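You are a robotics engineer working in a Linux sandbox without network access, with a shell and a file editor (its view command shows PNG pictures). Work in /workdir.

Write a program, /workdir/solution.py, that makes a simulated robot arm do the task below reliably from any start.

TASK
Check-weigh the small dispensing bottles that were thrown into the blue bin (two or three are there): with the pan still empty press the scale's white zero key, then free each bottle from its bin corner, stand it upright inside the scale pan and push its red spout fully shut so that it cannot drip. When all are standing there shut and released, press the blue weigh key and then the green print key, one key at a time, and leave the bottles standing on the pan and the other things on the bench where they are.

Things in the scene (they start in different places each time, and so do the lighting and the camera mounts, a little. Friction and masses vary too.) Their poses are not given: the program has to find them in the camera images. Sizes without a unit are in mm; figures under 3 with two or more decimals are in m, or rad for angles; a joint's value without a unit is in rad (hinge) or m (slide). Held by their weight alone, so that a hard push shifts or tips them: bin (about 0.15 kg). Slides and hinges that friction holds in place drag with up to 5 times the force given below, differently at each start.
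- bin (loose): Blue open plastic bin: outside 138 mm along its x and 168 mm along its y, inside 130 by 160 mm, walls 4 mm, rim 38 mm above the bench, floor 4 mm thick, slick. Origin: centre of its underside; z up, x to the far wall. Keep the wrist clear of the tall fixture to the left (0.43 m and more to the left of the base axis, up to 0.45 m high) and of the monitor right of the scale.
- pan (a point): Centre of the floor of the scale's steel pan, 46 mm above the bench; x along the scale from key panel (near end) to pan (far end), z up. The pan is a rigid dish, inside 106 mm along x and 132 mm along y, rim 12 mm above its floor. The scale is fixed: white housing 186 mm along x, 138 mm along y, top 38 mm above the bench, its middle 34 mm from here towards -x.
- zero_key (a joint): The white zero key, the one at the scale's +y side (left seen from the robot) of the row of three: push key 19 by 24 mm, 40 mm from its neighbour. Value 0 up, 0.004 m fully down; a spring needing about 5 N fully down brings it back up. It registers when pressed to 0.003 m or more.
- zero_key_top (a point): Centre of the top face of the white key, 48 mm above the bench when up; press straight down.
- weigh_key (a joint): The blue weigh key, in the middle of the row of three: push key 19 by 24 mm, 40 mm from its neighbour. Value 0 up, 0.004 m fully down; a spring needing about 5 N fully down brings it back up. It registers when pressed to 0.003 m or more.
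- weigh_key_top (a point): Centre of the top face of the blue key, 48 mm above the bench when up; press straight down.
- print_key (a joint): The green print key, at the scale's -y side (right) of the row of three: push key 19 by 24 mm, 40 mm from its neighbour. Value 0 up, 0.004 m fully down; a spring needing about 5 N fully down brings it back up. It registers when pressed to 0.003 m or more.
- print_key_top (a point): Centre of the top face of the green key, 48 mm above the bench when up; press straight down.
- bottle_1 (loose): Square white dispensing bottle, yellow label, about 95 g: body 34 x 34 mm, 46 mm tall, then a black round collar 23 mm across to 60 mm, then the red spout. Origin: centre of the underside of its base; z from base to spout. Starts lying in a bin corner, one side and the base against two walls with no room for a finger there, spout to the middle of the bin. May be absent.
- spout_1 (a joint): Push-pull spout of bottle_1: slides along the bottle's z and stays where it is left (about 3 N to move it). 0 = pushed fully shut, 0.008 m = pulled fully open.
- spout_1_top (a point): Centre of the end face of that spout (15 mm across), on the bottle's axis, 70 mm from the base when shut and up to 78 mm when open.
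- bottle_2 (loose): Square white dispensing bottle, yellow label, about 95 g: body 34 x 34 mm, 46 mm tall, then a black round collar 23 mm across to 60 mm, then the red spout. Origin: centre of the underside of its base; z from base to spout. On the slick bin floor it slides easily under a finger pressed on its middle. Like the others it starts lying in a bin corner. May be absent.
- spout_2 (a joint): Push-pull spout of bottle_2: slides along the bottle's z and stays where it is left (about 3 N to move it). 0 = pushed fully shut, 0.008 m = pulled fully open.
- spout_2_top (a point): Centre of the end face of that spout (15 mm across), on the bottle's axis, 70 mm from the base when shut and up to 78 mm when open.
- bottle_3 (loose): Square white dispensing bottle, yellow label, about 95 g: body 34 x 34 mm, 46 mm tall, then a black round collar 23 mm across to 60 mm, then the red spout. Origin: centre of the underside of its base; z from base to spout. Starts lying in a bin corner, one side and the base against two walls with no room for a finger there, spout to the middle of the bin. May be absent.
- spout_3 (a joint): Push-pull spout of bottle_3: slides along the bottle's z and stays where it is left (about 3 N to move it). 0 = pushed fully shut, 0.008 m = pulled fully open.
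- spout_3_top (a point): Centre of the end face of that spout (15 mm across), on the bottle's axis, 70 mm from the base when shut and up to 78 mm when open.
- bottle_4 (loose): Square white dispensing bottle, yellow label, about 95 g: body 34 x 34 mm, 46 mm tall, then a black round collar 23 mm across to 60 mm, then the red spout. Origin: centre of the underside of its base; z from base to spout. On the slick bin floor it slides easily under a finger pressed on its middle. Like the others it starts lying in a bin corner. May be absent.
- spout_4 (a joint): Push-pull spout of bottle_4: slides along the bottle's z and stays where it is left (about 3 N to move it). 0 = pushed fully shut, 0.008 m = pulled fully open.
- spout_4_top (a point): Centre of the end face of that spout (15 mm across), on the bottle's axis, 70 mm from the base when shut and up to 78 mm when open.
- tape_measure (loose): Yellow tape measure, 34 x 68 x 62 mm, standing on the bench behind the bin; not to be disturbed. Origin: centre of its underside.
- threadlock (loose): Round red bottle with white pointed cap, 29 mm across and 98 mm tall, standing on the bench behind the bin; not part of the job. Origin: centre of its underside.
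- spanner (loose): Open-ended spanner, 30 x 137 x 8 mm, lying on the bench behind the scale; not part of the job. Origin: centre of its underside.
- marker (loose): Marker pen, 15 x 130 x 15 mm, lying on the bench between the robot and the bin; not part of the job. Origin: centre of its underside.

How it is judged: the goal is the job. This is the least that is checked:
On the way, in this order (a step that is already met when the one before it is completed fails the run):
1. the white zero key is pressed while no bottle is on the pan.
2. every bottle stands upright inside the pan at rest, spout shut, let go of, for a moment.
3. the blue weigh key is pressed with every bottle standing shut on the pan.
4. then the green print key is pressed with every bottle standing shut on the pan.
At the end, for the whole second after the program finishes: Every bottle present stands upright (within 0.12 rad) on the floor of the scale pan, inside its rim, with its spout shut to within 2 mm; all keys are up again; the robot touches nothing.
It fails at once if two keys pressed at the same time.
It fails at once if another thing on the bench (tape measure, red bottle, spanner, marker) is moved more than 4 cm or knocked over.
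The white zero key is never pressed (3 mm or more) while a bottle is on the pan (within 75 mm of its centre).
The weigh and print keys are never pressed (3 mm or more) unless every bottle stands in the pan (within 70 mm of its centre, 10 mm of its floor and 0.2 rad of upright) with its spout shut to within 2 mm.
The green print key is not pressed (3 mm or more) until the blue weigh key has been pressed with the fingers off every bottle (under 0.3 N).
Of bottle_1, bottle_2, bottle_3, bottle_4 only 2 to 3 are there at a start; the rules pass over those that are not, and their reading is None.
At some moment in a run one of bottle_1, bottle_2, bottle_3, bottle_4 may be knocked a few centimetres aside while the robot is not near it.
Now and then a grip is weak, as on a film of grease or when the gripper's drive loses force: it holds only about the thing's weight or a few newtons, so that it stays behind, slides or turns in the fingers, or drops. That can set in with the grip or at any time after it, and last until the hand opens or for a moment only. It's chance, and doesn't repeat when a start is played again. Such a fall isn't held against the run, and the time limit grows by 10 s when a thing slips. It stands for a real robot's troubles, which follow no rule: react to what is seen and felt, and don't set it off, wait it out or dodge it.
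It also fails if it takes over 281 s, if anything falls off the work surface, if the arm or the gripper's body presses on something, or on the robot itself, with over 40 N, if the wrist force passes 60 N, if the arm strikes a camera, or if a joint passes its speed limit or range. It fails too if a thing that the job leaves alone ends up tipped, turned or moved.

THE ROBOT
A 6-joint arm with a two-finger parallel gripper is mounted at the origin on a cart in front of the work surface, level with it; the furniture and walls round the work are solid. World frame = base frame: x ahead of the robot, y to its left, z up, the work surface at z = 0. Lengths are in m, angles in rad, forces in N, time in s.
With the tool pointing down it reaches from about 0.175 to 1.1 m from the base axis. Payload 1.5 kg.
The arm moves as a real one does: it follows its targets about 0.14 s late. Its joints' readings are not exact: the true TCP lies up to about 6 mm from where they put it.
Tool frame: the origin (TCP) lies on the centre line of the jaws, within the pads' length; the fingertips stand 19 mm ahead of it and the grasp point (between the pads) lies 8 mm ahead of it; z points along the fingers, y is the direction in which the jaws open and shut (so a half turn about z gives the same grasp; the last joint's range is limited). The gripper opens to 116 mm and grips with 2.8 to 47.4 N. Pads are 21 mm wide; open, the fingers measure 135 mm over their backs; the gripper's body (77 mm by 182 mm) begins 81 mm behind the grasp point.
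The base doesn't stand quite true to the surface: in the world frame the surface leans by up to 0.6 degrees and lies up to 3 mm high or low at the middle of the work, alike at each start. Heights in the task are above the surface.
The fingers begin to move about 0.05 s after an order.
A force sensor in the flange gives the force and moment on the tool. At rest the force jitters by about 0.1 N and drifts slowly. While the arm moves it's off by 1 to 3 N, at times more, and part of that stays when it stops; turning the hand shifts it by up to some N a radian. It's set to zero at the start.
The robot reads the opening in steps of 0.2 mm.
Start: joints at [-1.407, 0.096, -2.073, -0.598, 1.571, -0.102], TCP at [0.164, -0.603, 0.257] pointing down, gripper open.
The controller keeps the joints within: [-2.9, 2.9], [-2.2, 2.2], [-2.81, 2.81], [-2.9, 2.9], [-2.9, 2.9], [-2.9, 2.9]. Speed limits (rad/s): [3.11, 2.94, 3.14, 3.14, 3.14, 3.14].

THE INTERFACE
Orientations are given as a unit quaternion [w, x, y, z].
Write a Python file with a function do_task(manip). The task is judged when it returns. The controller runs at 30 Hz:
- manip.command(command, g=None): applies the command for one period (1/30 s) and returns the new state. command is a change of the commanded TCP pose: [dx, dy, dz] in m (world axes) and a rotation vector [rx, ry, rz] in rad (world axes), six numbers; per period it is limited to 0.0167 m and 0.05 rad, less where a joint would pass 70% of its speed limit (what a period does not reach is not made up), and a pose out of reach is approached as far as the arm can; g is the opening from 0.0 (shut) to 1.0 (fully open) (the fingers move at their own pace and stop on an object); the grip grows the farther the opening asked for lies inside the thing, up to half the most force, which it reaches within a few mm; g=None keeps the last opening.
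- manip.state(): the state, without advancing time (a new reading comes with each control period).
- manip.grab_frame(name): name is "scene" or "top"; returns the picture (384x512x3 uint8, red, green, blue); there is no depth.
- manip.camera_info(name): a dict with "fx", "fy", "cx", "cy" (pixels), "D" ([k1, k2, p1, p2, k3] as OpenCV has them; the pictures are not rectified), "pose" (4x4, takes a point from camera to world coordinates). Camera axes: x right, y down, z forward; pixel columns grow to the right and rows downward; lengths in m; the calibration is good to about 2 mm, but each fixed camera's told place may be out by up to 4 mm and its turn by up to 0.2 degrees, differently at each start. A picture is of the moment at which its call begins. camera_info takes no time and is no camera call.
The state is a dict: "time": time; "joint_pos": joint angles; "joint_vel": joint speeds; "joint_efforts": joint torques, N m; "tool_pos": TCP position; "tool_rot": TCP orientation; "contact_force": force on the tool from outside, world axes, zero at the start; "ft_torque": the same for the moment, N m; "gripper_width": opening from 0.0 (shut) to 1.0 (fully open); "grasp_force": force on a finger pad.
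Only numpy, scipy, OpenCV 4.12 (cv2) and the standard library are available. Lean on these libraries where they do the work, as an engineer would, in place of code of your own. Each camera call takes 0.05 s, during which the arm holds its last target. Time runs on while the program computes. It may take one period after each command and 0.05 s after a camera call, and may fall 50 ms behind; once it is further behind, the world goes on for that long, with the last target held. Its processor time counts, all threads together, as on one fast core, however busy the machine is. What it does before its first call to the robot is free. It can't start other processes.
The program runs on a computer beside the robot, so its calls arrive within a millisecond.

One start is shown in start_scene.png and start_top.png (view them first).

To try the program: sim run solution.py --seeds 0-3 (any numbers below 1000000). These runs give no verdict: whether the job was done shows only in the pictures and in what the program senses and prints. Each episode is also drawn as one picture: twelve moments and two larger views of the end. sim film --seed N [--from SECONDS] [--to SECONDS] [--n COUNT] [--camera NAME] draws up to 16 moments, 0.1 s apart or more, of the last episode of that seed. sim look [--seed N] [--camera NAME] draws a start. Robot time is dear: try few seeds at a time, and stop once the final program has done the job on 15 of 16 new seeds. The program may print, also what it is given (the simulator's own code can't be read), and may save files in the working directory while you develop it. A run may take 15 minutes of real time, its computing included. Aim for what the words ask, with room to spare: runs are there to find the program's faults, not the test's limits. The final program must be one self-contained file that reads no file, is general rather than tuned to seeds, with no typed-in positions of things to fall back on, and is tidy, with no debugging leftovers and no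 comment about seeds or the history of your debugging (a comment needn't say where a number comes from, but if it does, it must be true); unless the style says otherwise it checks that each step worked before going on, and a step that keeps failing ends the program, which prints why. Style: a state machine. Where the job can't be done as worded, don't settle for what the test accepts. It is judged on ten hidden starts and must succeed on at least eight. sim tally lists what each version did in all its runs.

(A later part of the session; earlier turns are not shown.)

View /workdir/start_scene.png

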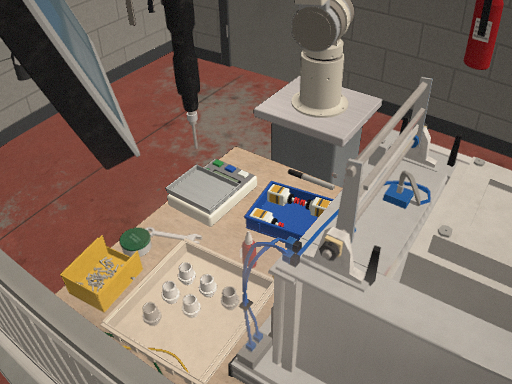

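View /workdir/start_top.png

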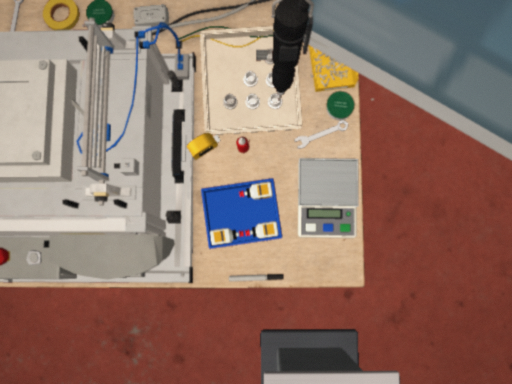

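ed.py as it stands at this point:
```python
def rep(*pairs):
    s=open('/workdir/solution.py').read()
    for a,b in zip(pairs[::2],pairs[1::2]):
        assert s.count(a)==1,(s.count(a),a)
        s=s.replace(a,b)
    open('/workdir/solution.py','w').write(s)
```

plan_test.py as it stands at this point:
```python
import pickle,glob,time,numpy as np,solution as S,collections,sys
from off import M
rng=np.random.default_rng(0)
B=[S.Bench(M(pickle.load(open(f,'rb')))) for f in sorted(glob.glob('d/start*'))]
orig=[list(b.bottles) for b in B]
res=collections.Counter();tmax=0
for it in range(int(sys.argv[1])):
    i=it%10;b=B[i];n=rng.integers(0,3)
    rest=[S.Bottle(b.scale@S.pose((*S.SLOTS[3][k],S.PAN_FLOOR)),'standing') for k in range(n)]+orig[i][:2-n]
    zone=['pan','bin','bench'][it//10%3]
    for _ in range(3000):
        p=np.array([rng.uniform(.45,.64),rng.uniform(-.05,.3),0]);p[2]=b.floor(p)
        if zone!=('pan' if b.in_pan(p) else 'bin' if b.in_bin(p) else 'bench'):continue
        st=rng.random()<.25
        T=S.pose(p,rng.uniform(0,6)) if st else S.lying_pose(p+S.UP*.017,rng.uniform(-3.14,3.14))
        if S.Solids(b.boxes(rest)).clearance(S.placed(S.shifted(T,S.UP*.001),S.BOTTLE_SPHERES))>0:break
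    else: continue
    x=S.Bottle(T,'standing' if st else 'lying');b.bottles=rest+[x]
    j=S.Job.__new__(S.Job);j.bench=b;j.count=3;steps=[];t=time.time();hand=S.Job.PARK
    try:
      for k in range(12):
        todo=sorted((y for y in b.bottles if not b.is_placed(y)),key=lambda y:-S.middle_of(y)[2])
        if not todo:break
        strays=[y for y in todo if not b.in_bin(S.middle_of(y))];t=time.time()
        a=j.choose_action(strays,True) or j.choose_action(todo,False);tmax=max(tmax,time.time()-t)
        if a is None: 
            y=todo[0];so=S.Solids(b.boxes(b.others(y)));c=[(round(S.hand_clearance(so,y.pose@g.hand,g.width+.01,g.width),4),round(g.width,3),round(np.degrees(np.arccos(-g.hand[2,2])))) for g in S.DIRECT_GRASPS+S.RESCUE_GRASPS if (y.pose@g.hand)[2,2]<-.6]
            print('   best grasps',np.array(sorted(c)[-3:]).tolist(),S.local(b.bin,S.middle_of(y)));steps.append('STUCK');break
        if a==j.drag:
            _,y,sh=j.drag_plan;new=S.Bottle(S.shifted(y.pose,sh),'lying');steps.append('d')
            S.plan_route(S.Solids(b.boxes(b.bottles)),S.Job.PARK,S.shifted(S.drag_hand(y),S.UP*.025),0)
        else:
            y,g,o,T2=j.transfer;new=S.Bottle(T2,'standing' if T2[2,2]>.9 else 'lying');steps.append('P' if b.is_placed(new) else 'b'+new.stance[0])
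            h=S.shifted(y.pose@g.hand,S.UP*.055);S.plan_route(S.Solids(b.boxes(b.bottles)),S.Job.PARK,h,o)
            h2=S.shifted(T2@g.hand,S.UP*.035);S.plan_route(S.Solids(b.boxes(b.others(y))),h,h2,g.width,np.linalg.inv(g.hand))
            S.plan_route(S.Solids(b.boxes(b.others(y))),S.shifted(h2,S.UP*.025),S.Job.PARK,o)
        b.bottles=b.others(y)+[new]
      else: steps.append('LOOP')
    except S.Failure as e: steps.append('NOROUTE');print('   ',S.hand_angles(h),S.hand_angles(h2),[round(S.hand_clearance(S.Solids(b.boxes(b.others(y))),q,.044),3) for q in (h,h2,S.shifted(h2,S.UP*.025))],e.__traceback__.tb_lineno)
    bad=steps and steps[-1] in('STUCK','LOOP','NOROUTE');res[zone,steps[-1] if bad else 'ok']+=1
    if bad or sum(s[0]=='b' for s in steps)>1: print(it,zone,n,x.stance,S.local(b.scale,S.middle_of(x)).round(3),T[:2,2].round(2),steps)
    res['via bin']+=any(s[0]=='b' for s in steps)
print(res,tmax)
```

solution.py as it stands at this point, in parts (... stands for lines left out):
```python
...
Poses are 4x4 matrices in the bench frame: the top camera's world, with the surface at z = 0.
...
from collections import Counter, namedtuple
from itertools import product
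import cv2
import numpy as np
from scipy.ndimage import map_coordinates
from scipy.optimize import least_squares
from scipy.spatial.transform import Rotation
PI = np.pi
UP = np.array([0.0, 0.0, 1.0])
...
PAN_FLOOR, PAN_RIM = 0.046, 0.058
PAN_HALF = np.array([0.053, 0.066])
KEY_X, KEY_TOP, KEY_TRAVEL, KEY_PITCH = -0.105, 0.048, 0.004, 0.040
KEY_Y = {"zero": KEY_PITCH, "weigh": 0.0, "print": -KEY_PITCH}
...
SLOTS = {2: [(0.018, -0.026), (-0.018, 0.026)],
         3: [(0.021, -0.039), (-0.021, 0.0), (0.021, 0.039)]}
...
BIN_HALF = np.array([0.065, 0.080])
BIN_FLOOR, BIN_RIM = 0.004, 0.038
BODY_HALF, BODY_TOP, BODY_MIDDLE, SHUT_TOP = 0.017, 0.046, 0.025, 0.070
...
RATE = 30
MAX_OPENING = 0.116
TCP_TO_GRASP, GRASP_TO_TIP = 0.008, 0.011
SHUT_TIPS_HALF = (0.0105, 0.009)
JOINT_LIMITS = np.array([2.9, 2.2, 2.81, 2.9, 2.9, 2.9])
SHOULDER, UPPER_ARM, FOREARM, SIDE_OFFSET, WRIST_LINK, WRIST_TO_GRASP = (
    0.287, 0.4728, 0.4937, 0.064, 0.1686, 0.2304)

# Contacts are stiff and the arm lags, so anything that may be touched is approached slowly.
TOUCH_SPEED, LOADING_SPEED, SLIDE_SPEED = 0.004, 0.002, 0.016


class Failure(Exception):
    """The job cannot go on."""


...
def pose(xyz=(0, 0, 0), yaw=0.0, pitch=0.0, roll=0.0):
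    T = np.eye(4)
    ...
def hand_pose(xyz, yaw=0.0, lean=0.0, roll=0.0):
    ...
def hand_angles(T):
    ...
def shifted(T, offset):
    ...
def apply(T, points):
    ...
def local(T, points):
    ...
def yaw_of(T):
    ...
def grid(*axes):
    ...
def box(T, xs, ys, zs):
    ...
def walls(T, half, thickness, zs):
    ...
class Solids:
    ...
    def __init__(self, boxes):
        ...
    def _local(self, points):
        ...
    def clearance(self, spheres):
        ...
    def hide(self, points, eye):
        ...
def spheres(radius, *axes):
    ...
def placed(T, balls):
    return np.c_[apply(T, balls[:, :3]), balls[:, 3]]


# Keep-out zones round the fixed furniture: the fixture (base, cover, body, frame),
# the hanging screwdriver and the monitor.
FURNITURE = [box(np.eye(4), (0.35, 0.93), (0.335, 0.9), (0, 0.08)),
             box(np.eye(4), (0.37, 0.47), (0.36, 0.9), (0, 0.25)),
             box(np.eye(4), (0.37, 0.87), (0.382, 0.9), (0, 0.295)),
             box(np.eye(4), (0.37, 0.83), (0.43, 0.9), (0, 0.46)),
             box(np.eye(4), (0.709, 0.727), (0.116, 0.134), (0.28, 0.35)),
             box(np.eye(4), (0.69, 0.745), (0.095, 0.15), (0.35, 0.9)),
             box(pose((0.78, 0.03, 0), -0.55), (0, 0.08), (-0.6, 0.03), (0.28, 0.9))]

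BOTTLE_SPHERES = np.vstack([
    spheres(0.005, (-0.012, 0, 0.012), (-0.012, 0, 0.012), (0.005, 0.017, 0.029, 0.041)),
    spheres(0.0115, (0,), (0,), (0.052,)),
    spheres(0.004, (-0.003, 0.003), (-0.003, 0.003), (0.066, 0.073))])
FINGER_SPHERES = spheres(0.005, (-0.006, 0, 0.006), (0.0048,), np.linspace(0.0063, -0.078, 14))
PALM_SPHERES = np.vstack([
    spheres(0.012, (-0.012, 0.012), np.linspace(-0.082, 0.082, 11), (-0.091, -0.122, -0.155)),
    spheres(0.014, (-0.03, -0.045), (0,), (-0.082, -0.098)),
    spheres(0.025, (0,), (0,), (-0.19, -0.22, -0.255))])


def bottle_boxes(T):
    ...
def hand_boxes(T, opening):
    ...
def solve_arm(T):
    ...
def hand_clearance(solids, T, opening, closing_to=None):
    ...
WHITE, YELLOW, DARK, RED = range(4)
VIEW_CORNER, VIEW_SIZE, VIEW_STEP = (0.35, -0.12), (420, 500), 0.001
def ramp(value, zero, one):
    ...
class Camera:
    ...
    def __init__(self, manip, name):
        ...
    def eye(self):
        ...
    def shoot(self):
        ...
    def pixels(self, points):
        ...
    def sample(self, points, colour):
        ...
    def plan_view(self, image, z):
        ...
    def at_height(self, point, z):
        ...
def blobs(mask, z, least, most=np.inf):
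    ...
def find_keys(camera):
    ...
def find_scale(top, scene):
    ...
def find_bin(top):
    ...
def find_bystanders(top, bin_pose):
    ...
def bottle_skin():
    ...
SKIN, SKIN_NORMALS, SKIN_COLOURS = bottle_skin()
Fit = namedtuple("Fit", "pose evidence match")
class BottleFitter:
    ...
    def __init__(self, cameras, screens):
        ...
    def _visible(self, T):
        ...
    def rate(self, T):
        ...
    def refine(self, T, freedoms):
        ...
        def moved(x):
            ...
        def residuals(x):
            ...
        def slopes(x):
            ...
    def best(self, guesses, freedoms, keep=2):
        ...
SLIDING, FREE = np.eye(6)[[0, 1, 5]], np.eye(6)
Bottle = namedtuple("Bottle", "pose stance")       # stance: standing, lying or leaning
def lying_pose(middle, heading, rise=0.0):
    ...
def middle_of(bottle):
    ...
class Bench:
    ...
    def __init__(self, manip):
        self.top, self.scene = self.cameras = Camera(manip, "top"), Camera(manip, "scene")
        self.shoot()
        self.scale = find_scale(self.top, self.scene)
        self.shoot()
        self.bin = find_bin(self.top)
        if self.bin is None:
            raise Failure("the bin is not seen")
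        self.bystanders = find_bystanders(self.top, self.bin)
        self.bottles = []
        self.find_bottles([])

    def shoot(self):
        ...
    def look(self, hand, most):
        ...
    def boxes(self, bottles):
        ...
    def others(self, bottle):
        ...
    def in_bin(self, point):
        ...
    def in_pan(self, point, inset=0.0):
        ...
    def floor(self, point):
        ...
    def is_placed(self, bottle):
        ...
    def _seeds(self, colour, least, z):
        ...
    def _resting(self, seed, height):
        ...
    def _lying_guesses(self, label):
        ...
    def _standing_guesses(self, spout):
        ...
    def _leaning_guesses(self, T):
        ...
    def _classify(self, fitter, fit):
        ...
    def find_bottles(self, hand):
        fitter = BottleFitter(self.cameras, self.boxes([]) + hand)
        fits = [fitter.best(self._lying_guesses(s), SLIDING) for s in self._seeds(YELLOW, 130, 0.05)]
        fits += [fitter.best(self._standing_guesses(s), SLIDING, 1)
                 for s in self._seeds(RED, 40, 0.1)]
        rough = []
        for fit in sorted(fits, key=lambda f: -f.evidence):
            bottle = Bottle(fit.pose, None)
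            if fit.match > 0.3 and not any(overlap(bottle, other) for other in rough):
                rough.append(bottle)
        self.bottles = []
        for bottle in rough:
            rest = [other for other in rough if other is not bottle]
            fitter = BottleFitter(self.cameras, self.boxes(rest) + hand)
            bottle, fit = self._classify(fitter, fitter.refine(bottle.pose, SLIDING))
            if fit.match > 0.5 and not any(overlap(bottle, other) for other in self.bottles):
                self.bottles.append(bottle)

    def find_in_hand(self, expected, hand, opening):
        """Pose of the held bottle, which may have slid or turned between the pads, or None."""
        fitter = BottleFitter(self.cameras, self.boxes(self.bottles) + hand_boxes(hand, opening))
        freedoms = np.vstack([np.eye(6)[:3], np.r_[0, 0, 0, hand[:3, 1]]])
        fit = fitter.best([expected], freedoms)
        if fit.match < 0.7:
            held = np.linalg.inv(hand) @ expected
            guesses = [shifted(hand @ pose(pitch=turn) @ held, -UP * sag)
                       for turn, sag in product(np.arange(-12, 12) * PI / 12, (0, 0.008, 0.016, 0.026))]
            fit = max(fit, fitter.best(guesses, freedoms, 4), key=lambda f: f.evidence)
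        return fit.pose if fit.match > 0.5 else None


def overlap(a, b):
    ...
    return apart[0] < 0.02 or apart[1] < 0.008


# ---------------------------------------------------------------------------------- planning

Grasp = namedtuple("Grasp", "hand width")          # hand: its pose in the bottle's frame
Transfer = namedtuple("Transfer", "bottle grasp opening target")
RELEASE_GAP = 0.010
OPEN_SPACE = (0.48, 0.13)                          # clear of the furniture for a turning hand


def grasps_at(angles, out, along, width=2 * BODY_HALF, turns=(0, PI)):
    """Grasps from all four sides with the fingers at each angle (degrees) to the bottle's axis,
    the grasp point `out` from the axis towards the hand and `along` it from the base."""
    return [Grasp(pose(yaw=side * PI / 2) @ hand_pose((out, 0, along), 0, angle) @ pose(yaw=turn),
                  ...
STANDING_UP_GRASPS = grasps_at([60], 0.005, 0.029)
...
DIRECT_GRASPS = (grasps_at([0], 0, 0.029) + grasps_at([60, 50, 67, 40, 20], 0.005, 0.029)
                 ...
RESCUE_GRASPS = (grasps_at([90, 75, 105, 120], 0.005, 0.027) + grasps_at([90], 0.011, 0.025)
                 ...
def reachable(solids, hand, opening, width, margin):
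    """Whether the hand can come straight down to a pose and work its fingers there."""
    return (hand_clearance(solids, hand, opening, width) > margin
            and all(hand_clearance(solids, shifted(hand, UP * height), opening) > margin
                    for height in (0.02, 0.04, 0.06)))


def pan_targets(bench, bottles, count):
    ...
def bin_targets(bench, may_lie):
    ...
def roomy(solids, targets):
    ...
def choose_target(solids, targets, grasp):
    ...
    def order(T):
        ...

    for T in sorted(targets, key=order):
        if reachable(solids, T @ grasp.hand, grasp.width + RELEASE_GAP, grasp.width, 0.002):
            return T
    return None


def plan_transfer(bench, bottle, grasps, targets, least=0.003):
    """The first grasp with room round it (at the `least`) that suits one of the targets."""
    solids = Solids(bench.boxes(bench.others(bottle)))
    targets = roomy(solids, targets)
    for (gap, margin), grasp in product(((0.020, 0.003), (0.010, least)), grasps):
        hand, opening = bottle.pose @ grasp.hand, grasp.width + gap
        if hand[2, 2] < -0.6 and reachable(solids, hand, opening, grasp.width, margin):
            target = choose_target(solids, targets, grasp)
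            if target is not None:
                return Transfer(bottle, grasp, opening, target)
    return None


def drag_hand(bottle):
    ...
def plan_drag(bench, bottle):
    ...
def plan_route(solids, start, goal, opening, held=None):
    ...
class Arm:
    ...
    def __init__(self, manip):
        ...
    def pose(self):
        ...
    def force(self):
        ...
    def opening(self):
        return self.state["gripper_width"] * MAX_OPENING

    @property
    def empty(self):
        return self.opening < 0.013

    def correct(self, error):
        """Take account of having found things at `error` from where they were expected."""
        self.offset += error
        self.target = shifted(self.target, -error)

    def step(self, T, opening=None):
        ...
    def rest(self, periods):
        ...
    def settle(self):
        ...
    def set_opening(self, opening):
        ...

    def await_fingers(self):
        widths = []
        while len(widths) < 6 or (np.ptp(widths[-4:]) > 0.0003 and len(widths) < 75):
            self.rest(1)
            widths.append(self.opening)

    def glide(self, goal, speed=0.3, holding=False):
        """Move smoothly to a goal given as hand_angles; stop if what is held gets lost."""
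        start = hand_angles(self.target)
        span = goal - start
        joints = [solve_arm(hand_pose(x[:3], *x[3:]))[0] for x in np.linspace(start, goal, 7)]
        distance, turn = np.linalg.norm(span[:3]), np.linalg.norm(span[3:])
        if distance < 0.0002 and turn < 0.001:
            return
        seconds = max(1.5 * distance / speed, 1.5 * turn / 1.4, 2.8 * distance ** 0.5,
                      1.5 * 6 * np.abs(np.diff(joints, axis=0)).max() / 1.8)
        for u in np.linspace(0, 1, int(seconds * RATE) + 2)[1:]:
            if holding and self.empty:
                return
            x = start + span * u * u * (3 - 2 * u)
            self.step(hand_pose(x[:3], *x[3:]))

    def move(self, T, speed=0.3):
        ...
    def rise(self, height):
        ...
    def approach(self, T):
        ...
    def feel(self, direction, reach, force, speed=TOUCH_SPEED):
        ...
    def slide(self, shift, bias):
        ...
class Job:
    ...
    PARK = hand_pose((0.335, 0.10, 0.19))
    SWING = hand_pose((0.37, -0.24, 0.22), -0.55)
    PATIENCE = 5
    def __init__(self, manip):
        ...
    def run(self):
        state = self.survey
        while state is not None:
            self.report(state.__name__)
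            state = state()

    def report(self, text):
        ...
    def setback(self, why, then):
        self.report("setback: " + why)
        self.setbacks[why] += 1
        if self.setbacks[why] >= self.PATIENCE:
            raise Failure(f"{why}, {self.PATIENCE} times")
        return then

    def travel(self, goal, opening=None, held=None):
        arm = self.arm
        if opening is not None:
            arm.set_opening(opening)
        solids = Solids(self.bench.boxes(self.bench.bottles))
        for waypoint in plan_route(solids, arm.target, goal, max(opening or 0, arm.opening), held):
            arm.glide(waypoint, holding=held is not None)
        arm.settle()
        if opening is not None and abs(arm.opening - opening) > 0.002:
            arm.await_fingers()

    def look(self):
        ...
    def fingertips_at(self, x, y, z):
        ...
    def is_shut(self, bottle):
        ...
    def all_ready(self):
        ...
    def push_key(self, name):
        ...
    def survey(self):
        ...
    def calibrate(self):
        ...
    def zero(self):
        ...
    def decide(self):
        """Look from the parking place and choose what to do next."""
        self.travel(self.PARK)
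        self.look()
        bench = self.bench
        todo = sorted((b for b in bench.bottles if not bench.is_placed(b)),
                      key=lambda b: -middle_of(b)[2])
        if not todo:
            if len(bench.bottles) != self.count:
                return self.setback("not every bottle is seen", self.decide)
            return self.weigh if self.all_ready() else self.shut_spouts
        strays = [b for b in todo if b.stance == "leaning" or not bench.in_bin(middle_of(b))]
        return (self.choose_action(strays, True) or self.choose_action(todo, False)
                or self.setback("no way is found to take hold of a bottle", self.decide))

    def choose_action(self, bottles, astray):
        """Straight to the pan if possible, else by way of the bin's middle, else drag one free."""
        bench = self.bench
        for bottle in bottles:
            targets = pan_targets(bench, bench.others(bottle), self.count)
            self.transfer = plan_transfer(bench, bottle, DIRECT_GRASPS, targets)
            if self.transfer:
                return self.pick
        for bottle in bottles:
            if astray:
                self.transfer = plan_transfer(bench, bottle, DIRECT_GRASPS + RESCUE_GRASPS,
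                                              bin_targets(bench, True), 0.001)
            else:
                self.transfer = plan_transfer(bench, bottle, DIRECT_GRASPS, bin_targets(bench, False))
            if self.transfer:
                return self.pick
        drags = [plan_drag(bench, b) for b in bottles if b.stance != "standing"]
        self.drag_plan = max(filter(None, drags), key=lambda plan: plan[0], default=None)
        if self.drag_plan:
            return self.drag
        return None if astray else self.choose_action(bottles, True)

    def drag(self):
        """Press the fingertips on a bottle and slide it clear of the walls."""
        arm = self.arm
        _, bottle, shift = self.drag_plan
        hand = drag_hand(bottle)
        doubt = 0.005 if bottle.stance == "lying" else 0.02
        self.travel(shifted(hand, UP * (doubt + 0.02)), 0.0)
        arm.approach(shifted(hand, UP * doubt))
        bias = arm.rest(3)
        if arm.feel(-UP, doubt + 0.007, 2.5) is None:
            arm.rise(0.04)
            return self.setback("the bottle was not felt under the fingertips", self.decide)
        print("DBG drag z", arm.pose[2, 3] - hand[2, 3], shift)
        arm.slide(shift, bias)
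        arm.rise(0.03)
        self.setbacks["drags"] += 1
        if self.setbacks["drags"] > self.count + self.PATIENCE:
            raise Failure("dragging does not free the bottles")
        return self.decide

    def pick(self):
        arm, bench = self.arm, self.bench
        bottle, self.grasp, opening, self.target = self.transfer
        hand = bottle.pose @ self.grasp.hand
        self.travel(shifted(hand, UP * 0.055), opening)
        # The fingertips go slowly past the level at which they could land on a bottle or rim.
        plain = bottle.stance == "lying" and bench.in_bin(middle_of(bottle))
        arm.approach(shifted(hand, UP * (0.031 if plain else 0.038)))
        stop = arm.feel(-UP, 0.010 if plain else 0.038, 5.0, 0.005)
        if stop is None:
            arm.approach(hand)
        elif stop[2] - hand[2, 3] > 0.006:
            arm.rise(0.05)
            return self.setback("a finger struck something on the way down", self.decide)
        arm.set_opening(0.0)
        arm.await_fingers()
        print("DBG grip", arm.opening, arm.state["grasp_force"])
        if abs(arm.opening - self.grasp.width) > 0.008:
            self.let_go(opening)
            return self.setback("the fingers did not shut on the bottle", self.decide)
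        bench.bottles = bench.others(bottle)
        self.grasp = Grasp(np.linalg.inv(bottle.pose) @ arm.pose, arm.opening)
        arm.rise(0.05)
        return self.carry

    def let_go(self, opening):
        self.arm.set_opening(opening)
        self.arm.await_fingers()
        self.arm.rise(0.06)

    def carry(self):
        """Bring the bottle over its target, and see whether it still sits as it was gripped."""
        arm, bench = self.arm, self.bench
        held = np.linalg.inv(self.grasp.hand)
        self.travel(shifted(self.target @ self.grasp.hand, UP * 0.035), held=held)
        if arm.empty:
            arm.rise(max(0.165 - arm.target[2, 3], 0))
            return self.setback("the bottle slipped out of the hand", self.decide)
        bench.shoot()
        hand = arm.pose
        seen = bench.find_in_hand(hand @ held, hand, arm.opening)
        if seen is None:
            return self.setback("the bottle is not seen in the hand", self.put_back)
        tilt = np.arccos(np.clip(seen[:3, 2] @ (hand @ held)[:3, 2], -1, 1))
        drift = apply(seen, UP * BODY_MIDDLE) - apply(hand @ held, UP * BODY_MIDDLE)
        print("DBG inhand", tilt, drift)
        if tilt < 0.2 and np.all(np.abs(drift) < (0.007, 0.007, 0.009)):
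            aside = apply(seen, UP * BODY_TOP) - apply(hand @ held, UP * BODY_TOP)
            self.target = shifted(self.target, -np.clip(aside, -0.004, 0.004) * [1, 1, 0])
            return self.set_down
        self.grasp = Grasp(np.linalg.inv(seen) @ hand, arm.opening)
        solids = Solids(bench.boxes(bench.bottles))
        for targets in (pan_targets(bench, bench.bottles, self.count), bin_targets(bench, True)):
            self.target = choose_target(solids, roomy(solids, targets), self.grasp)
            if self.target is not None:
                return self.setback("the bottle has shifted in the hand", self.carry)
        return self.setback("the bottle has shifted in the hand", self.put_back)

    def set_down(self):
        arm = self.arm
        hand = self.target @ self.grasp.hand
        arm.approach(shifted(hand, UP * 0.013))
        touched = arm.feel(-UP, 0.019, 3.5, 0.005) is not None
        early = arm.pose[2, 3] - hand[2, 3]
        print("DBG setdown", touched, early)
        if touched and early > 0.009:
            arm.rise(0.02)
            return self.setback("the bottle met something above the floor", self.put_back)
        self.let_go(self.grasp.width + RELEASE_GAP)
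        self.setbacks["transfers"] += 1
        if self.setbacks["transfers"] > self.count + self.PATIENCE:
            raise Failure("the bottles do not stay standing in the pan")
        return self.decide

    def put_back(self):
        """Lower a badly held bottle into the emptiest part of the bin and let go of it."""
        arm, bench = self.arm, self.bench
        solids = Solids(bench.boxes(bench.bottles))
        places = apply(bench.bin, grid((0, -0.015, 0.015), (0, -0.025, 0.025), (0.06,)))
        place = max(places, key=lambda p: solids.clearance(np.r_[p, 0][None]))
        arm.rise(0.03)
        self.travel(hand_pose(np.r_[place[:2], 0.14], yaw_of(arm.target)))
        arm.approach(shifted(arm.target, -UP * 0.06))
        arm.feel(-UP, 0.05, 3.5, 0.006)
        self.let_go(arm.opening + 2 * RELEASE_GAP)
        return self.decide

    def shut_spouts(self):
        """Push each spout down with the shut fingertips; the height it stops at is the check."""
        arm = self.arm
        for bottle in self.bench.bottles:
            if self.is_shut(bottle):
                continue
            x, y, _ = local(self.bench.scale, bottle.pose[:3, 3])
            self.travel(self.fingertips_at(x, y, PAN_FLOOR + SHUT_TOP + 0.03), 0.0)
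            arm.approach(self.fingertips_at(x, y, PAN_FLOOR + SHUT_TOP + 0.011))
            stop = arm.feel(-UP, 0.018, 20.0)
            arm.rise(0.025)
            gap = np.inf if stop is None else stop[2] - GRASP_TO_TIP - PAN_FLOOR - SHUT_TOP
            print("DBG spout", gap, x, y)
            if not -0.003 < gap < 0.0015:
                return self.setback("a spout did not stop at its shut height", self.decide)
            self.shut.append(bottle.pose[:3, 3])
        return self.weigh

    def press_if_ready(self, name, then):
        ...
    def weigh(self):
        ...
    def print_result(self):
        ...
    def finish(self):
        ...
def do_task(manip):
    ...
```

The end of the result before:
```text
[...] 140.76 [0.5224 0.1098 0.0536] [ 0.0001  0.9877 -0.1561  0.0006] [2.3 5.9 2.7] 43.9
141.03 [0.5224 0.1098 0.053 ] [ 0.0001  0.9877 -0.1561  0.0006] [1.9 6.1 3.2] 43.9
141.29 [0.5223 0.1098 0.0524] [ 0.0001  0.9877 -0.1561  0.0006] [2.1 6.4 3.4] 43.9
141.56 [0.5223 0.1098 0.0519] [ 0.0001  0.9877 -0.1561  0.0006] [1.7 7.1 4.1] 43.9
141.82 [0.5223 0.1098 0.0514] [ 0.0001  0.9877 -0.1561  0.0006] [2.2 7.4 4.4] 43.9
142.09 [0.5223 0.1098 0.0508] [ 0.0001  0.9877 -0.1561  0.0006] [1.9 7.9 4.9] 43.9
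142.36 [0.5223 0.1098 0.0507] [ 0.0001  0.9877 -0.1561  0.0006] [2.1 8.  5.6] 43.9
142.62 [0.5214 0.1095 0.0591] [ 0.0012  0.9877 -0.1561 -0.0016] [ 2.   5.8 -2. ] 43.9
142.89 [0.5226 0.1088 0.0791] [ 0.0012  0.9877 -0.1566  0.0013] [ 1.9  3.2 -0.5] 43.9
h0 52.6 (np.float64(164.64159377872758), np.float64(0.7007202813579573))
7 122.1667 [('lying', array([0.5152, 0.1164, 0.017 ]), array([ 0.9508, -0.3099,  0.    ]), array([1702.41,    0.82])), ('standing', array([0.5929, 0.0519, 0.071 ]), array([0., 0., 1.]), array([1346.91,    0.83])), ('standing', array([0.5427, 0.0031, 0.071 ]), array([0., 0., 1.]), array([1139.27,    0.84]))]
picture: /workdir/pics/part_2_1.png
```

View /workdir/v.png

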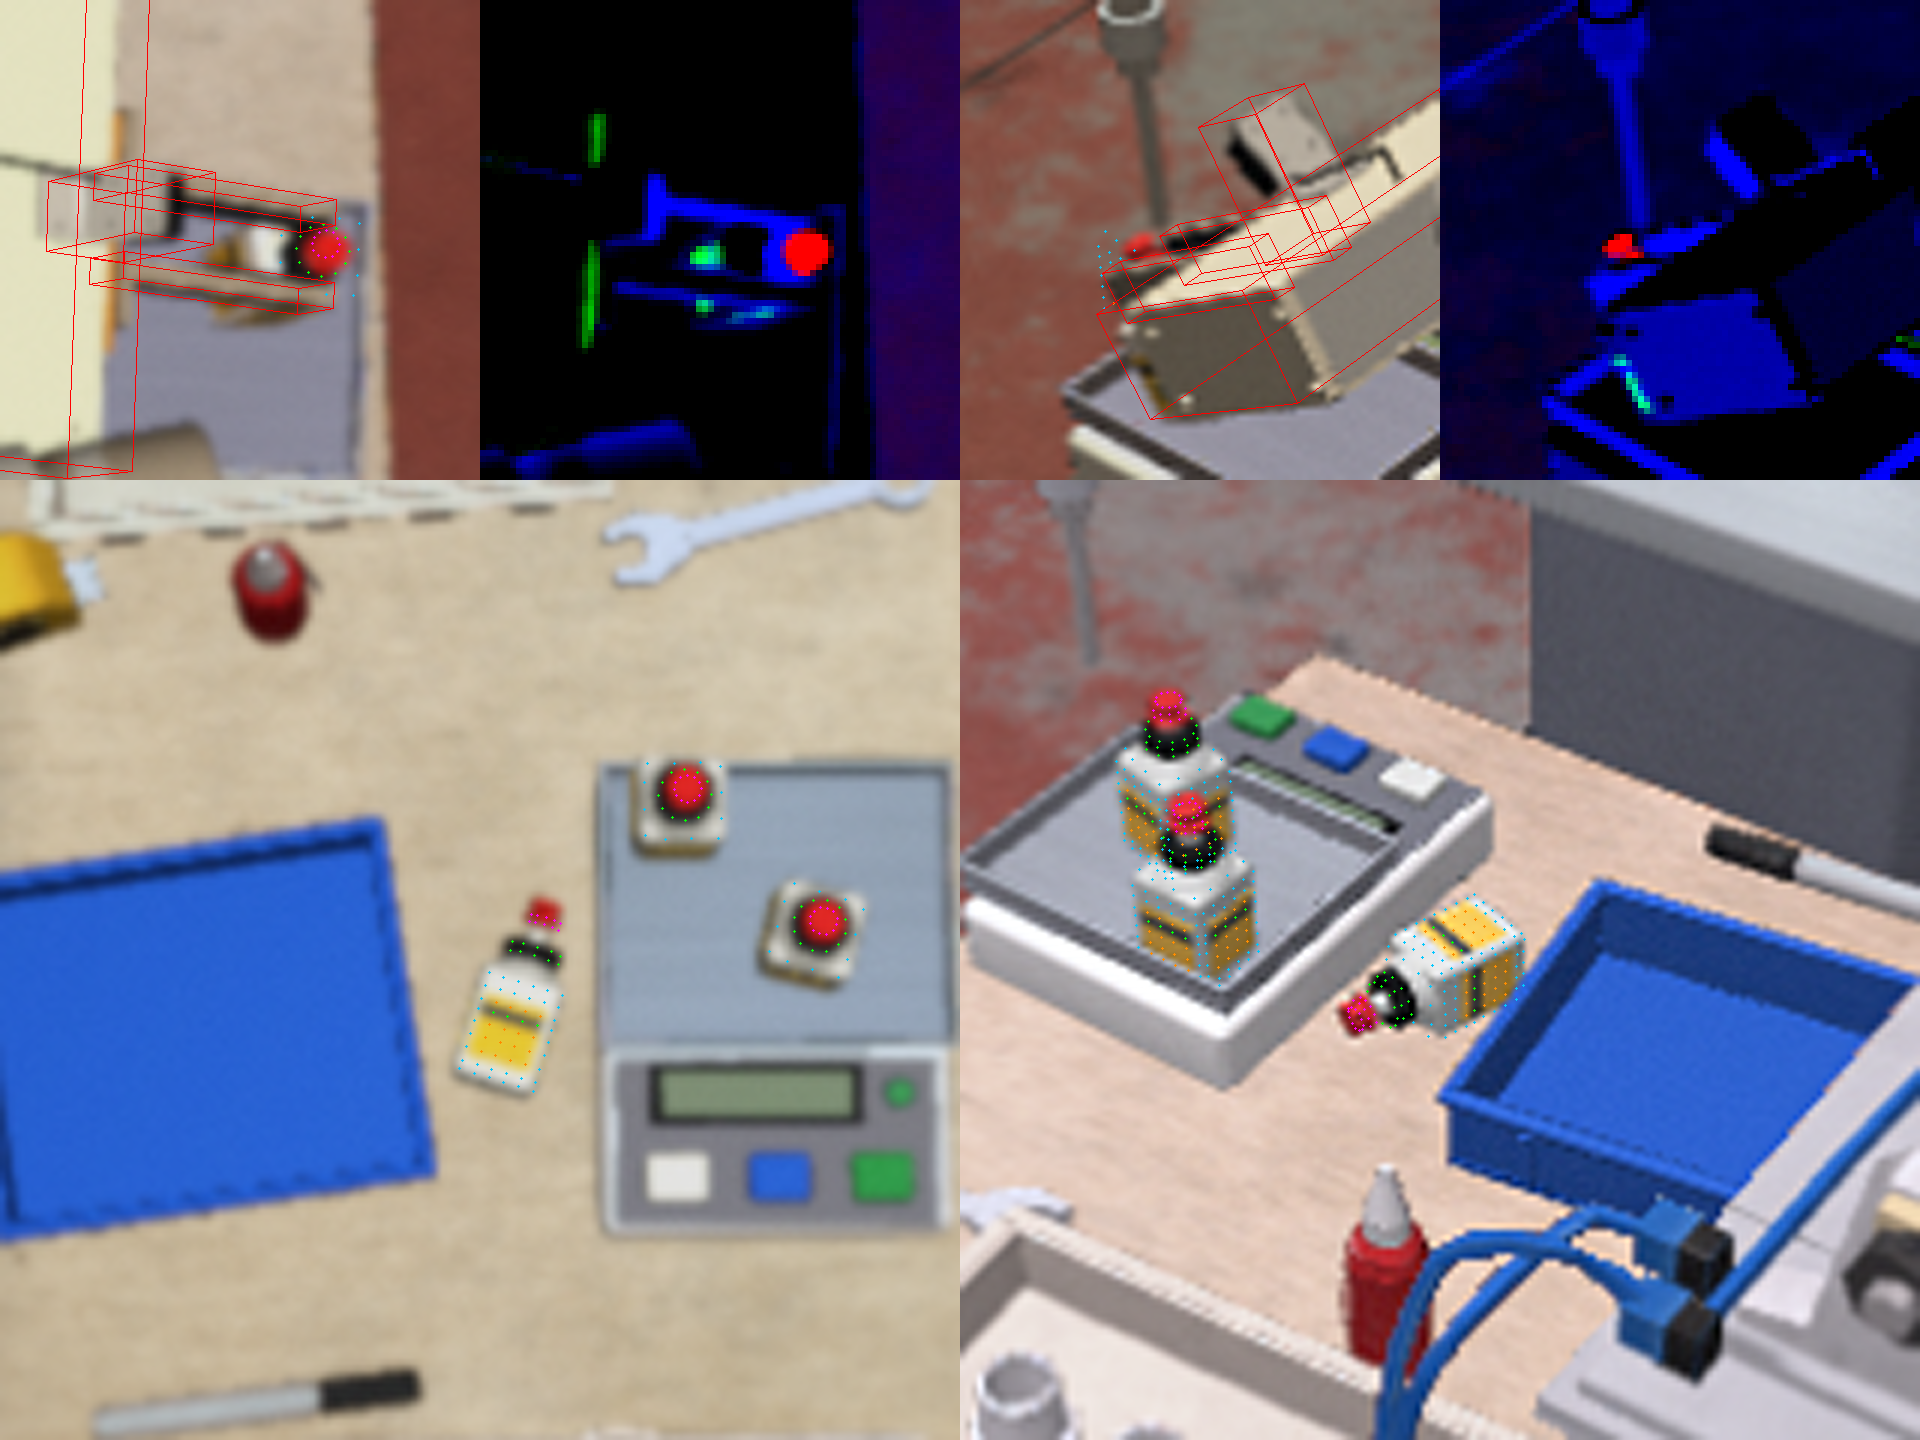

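```bash
cd /workdir; python3 - <<'E'
from ed import rep
s=open('solution.py').read()
a=s.index("    def carry(self)");b=s.index("    def shut_spouts(self)")
s=s[:a]+'''    def carry(self):
        """Bring the bottle over its target, and see whether it still sits as it was gripped."""
        arm, bench = self.arm, self.bench
        self.travel(shifted(self.target @ self.grasp.hand, UP * HOVER), grasp=self.grasp)
        if not arm.holds(self.grasp.width):
            return self.setback("the bottle slipped", self.put_back)
        bench.shoot()
        expected = arm.pose @ np.linalg.inv(self.grasp.hand)
        seen = bench.find_in_hand(expected, arm.pose, arm.opening)
        if seen is None:
            return self.setback("the bottle is not seen in the hand", self.put_back)
        tilt = np.arccos(np.clip(seen[:3, 2] @ expected[:3, 2], -1, 1))
        aside = (apply(seen, UP * BODY_TOP) - apply(expected, UP * BODY_TOP)) * [1, 1, 0]
        print("DBG inhand", tilt, aside)
        if tilt > 0.25 or np.linalg.norm(aside) > 0.011:
            return self.setback("the bottle has shifted in the hand", self.put_back)
        self.target = shifted(self.target, -np.clip(aside, -0.005, 0.005))
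        return self.set_down

    def set_down(self):
        """Lower the bottle until it is felt to land; it may hang lower than it was gripped."""
        arm = self.arm
        hand = self.target @ self.grasp.hand
        arm.move(shifted(hand, UP * HOVER), 0.05)
        touched = arm.feel(-UP, HOVER + 0.005, 3.5, LOWERING_SPEED) is not None
        early = arm.pose[2, 3] - hand[2, 3]
        print("DBG setdown", touched, early)
        if touched and early > 0.010:
            return self.setback("the bottle landed too soon", self.put_back)
        self.let_go(self.grasp.width + RELEASE_GAP)
        return self.decide

    def put_back(self):
        """Lift clear; lower a badly held bottle into the emptiest part of the bin and let go."""
        arm, bench = self.arm, self.bench
        arm.move(shifted(arm.target, UP * max(0.19 - arm.target[2, 3], 0)), 0.15)
        if arm.empty:
            return self.decide
        solids = Solids(bench.boxes(bench.bottles))
        places = apply(bench.bin, grid((0, -0.015, 0.015), (0, -0.02, 0.02), (0.05,)))
        place = max(places, key=lambda p: solids.clearance(np.r_[p, 0][None]))
        yaw = yaw_of(bench.bin) + np.copysign(PI / 2, yaw_of(arm.target))
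        self.travel(hand_pose(np.r_[place[:2], 0.19], yaw))
        if arm.empty:
            return self.decide
        arm.approach(hand_pose(np.r_[place[:2], 0.11], yaw))
        arm.feel(-UP, 0.075, 3.5, LOWERING_SPEED)
        self.let_go(arm.opening + 2 * RELEASE_GAP)
        return self.decide

'''+s[b:]
open('solution.py','w').write(s)
rep("TOUCH_SPEED, LOADING_SPEED, SLIDE_SPEED = 0.004, 0.002, 0.016","TOUCH_SPEED, LOADING_SPEED, LOWERING_SPEED, SLIDE_SPEED = 0.004, 0.002, 0.007, 0.016",
"RELEASE_GAP = 0.010\n","RELEASE_GAP = 0.010                                # how far the jaws open to let go\nHOVER = 0.030                                      # height of a bottle over its target\n",
"(-0.006, 0, 0.006), (0.0048,)","(-0.007, 0, 0.007), (0.005,)",
"""    def glide(self, goal, speed=0.3, holding=False):
        \"\"\"Move smoothly to a goal given as hand_angles; stop if what is held gets lost.\"\"\"""",
"""    def glide(self, goal, speed=0.3, width=None):
        \"\"\"Move smoothly to a goal given as hand_angles; stop if a held `width` changes.\"\"\"""",
"if holding and self.empty:","if width and not self.holds(width):",
"    def correct(self, error):","""    def holds(self, width):
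        return abs(self.opening - width) < 0.004

    def correct(self, error):""",
"""    def travel(self, goal, opening=None, held=None):
        arm = self.arm
""","""    def travel(self, goal, opening=None, grasp=None):
        \"\"\"Go round the obstacles to a pose, with a new opening or with a bottle in a grasp.\"\"\"
        arm = self.arm
        held, width = (np.linalg.inv(grasp.hand), grasp.width) if grasp else (None, None)
""",
"arm.glide(waypoint, holding=held is not None)","arm.glide(waypoint, width=width)",
"""        fit = fitter.best([expected], freedoms)
        if fit.match < 0.7:
            held = np.linalg.inv(hand) @ expected
            guesses = [shifted(hand @ pose(pitch=turn) @ held, -UP * sag)
                       for turn, sag in product(np.arange(-12, 12) * PI / 12, (0, 0.008, 0.016, 0.026))]
            fit = max(fit, fitter.best(guesses, freedoms, 4), key=lambda f: f.evidence)
""","""        fit = fitter.best([expected], freedoms)
        held = np.linalg.inv(hand) @ expected
        turned = fitter.best([shifted(hand @ pose(pitch=turn) @ held, -UP * sag) for turn, sag
                              in product(np.arange(-12, 12) * PI / 12, (0, 0.012))], freedoms, 3)
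        if turned.evidence > 1.3 * fit.evidence + 60:
            fit = turned
""",
"""def plan_transfer(bench, bottle, grasps, targets, least=0.003):
    \"\"\"The first grasp with room round it (at the `least`) that suits one of the targets.\"\"\"
    solids = Solids(bench.boxes(bench.others(bottle)))
    targets = roomy(solids, targets)
    for (gap, margin), grasp in product(((0.020, 0.003), (0.010, least)), grasps):
""","""def plan_transfer(bench, bottle, grasps, targets, squeeze=False):
    \"\"\"The first grasp with room round it (very little, if `squeeze`) that suits a target.\"\"\"
    solids = Solids(bench.boxes(bench.others(bottle)) + bench.snags)
    targets = roomy(solids, targets)
    for (gap, margin), grasp in product([(0.020, 0.003), (0.010, 0.003)]
                                        + [(0.007, 0.001)] * squeeze, grasps):
""",
"bin_targets(bench, True), 0.001)","bin_targets(bench, True), squeeze=True)",
"""        self.bottles = []
        self.find_bottles([])""","""        self.bottles = []
        self.snags = []                            # boxes where a finger met the unexpected
        self.find_bottles([])""",
"""            arm.rise(0.05)
            return self.setback("a finger struck""","""            bench.snags += [box(arm.pose, (-0.003, 0.003), (y - 0.001, y + 0.001), (0.009, 0.011))
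                            for y in (opening / 2 + 0.006, -opening / 2 - 0.006)]
            arm.rise(0.05)
            return self.setback("a finger struck""",
"        bench.bottles = bench.others(bottle)\n","        bench.bottles, bench.snags = bench.others(bottle), []\n",
"""        self.setbacks["drags"] += 1
        if self.setbacks["drags"] > self.count + self.PATIENCE:
            raise Failure("dragging does not free the bottles")
""","        self.bench.snags = []\n",
"""        while state is not None:
            self.report(state.__name__)
""","""        visits = Counter()
        while state is not None:
            self.report(state.__name__)
            visits[state] += 1
            if state in (self.drag, self.pick) and visits[state] > self.count + self.PATIENCE:
                raise Failure(f"the bottles are still not in the pan after {visits[state] - 1} "
                              f"tries to {state.__name__} one")
""")
E
sed -i 's/S.UP\*.035/S.UP*.03/' plan_test.py; OMP_NUM_THREADS=1 python3 plan_test.py 150
for r in 14968 17893 2921 74072 70742 18412 86580; do python3 - $r <<'E'
import sys,numpy as np,solution as S,rv
m,b=rv.bench(sys.argv[1])
for i,e,h,op,bn,bs,res in m.r['hands']:
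    m.i=i-4;b.shoot();b.bin=bn;b.bottles=[S.Bottle(*x) for x in bs];r=b.find_in_hand(e,h,op)
    print(sys.argv[1],round(op,4),r is not None and (np.arccos(min(1,r[:3,2]@e[:3,2])).round(2),S.apply(r,S.UP*.046)-S.apply(e,S.UP*.046),np.round(S.BottleFitter(b.cameras,b.boxes(b.bottles)+S.hand_boxes(h,op)).rate(r)[1:],2)))
E
done
```

```text
   best grasps [[-0.0041, 0.034, 67.0], [-0.0041, 0.034, 90.0], [-0.0036, 0.023, 90.0]] [ 0.1055 -0.1078  0.017 ]
25 bench 1 lying [0.023 0.097 0.017] [-0.96  0.28] ['d', 'P', 'STUCK']
    [ 0.5574  0.1734  0.081  -1.6674 -0.4014  0.    ] [ 0.5961 -0.0367  0.105  -1.6346  1.1694 -0.    ] [np.float64(0.038), np.float64(0.007), np.float64(0.015)] 35
39 pan 0 standing [-0.023 -0.016  0.071] [0. 0.] ['d', 'P', 'd', 'P', 'NOROUTE']
    [ 0.5108  0.152   0.081  -1.6324 -0.5236  0.    ] [ 0.5659 -0.0234  0.105  -1.4904  1.0472 -0.    ] [np.float64(0.039), np.float64(0.028), np.float64(0.008)] 35
128 pan 0 standing [0.003 0.043 0.071] [0. 0.] ['d', 'P', 'NOROUTE']
Counter({('bin', 'ok'): 50, ('bench', 'ok'): 49, ('pan', 'ok'): 48, 'via bin': 33, ('pan', 'NOROUTE'): 2, ('bench', 'STUCK'): 1}) 0.925851583480835
14968 0.0217 (np.float64(0.05), array([-0.0025, -0.0025, -0.0047]), array([164.64,   0.7 ]))
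17893 0.034 (np.float64(0.02), array([-0.0003, -0.0022, -0.0036]), array([862.7 ,   0.84]))
17893 0.0215 (np.float64(0.27), array([-0.0039,  0.0079, -0.0019]), array([38.08,  0.52]))
17893 0.0215 (np.float64(0.16), array([ 0.0006,  0.0044, -0.008 ]), array([563.44,   0.72]))
17893 0.0215 (np.float64(0.02), array([ 0.0006, -0.0005, -0.0018]), array([386.05,   0.74]))
17893 0.0339 (np.float64(0.01), array([ 0.0002, -0.0022,  0.0038]), array([922.19,   0.83]))
2921 0.034 (np.float64(0.08), array([ 0.0001, -0.0022,  0.0024]), array([232.95,   0.7 ]))
2921 0.0339 (np.float64(0.0), array([ 0.0002, -0.007 , -0.0012]), array([708.75,   0.76]))
2921 0.0339 (np.float64(0.0), array([-0.0002,  0.0004,  0.0001]), array([784.77,   0.78]))
2921 0.0339 (np.float64(0.04), array([ 0.0001, -0.0048, -0.0002]), array([798.  ,   0.79]))
74072 0.0339 (np.float64(0.09), array([-0.0005,  0.0004, -0.0023]), array([574.97,   0.8 ]))
74072 0.034 (np.float64(0.05), array([ 0.0012, -0.0012,  0.0034]), array([948.29,   0.84]))
70742 0.0339 (np.float64(0.06), array([ 0.0008,  0.0004, -0.    ]), array([832.22,   0.81]))
70742 0.0339 (np.float64(0.0), array([-0.0003, -0.0043,  0.0005]), array([778.69,   0.82]))
70742 0.0339 (np.float64(0.08), array([-0.0003, -0.0028,  0.0005]), array([910.23,   0.83]))
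18412 0.0221 (np.float64(0.02), array([-0.001 ,  0.0007, -0.0003]), array([841.6 ,   0.79]))
18412 0.034 (np.float64(0.02), array([ 0.0015, -0.0016, -0.0005]), array([710.03,   0.79]))
18412 0.034 (np.float64(0.01), array([ 0.0015, -0.0018,  0.0019]), array([780.98,   0.8 ]))
86580 0.0339 (np.float64(0.03), array([ 0.0007, -0.0004,  0.0023]), array([197.73,   0.69]))
86580 0.034 (np.float64(0.01), array([ 0.0014, -0.0021, -0.0021]), array([788.22,   0.78]))
86580 0.034 (np.float64(0.01), array([ 0.0008, -0.0021, -0.0011]), array([733.91,   0.79]))
```

```bash
cd /workdir; python3 - <<'E'
from ed import rep
rep("for height in (0.02, 0.04, 0.06)))","for height in (0.02, 0.04, 0.06, 0.095)))")
s=open('plan_test.py').read()
s=s.replace("    zone=['pan','bin','bench'][it//10%3]","    zone='pan';n=rng.integers(0,2);rest=[S.Bottle(b.scale@S.pose((*S.SLOTS[3][k],S.PAN_FLOOR)),'standing') for k in rng.permutation(2)[:n]]+orig[i][:2-n]").replace("st=rng.random()<.25","st=True").replace("    res['via bin']","    res[tuple(x for x in steps if x!='d')]+=1;res['via bin']")
open('plan_test2.py','w').write(s)
E
export OMP_NUM_THREADS=1; python3 plan_test2.py 150 & python3 plan_test.py 150 > o.txt; wait; cat o.txt
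```

```text
4 pan 0 standing [0.001 0.017 0.071] [0. 0.] ['d', 'P', 'd', 'bs', 'bs', 'bs', 'bs', 'bs', 'bs', 'bs', 'bs', 'bs', 'LOOP']
    [ 0.5107  0.1567  0.081  -1.6324 -0.6981  0.    ] [ 0.5661  0.0364  0.105   0.0804  0.8727 -0.    ] [np.float64(0.037), np.float64(0.004), np.float64(0.003)] 35
8 pan 1 standing [-0.022  0.045  0.071] [0. 0.] ['d', 'P', 'NOROUTE']
25 pan 0 standing [-0.006  0.039  0.071] [0. 0.] ['d', 'P', 'd', 'bs', 'bs', 'bs', 'bs', 'bs', 'bs', 'bs', 'bs', 'bs', 'LOOP']
    [ 0.4928  0.2546  0.081   1.5257 -0.8727  0.    ] [ 0.5807  0.0406  0.105  -0.0232  0.6981 -0.    ] [np.float64(0.037), np.float64(0.009), np.float64(0.009)] 35
83 pan 0 standing [-0.021  0.043  0.071] [0. 0.] ['d', 'P', 'd', 'P', 'NOROUTE']
115 pan 0 standing [0.006 0.025 0.071] [0. 0.] ['d', 'P', 'd', 'bs', 'bs', 'bs', 'bs', 'bs', 'bs', 'bs', 'bs', 'bs', 'LOOP']
145 pan 0 standing [-0.005  0.023  0.071] [0. 0.] ['d', 'P', 'd', 'bs', 'bs', 'bs', 'bs', 'bs', 'bs', 'bs', 'bs', 'bs', 'LOOP']
Counter({('pan', 'ok'): 144, ('P',): 73, ('P', 'P'): 62, 'via bin': 13, ('bs', 'P'): 5, ('pan', 'LOOP'): 4, ('P', 'bs', 'bs', 'bs', 'bs', 'bs', 'bs', 'bs', 'bs', 'bs', 'LOOP'): 4, ('P', 'bs', 'P'): 4, ('pan', 'NOROUTE'): 2, ('P', 'NOROUTE'): 1, ('P', 'P', 'NOROUTE'): 1}) 0.7301113605499268
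   best grasps [[-0.0041, 0.034, 67.0], [-0.0041, 0.034, 90.0], [-0.0036, 0.023, 90.0]] [ 0.1055 -0.1078  0.017 ]
25 bench 1 lying [0.023 0.097 0.017] [-0.96  0.28] ['d', 'P', 'STUCK']
Counter({('pan', 'ok'): 50, ('bin', 'ok'): 50, ('bench', 'ok'): 49, 'via bin': 33, ('bench', 'STUCK'): 1}) 0.7511389255523682
```

```bash
cd /workdir; python3 - <<'E'
from ed import rep
rep("""        return (self.choose_action(strays, True) or self.choose_action(todo, False)
""","""        return (self.choose_action(strays, True) or self.tidy_pan() or self.choose_action(todo, False)
""",
"""    def choose_action(self, bottles, astray):""","""    def tidy_pan(self):
        \"\"\"Move a bottle that stands out of its slot back, to leave room for those to come.\"\"\"
        bench = self.bench
        standing = [b for b in bench.bottles if bench.is_placed(b)]
        slots = np.array(SLOTS[self.count][:len(standing)])
        for bottle in standing:
            if np.abs(slots - local(bench.scale, bottle.pose[:3, 3])[:2]).max(1).min() > 0.012:
                next_slot = pan_targets(bench, bench.others(bottle), self.count)[:4]
                self.transfer = plan_transfer(bench, bottle, DIRECT_GRASPS, next_slot)
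                if self.transfer:
                    return self.pick
        return None

    def choose_action(self, bottles, astray):""")
E
sed -i 's/j.choose_action(strays,True) or /&j.tidy_pan() or /' plan_test.py plan_test2.py
export OMP_NUM_THREADS=1; python3 plan_test2.py 150 & python3 plan_test.py 150 > o.txt; wait; cat o.txt
```

```text
Counter({('pan', 'ok'): 150, ('P', 'P', 'P'): 69, ('P', 'P'): 62, ('P',): 19, 'via bin': 0}) 0.8752989768981934
   best grasps [[-0.0041, 0.034, 67.0], [-0.0041, 0.034, 90.0], [-0.0036, 0.023, 90.0]] [ 0.1055 -0.1078  0.017 ]
25 bench 1 lying [0.023 0.097 0.017] [-0.96  0.28] ['d', 'P', 'STUCK']
Counter({('pan', 'ok'): 50, ('bin', 'ok'): 50, ('bench', 'ok'): 49, 'via bin': 30, ('bench', 'STUCK'): 1}) 0.9926590919494629
```

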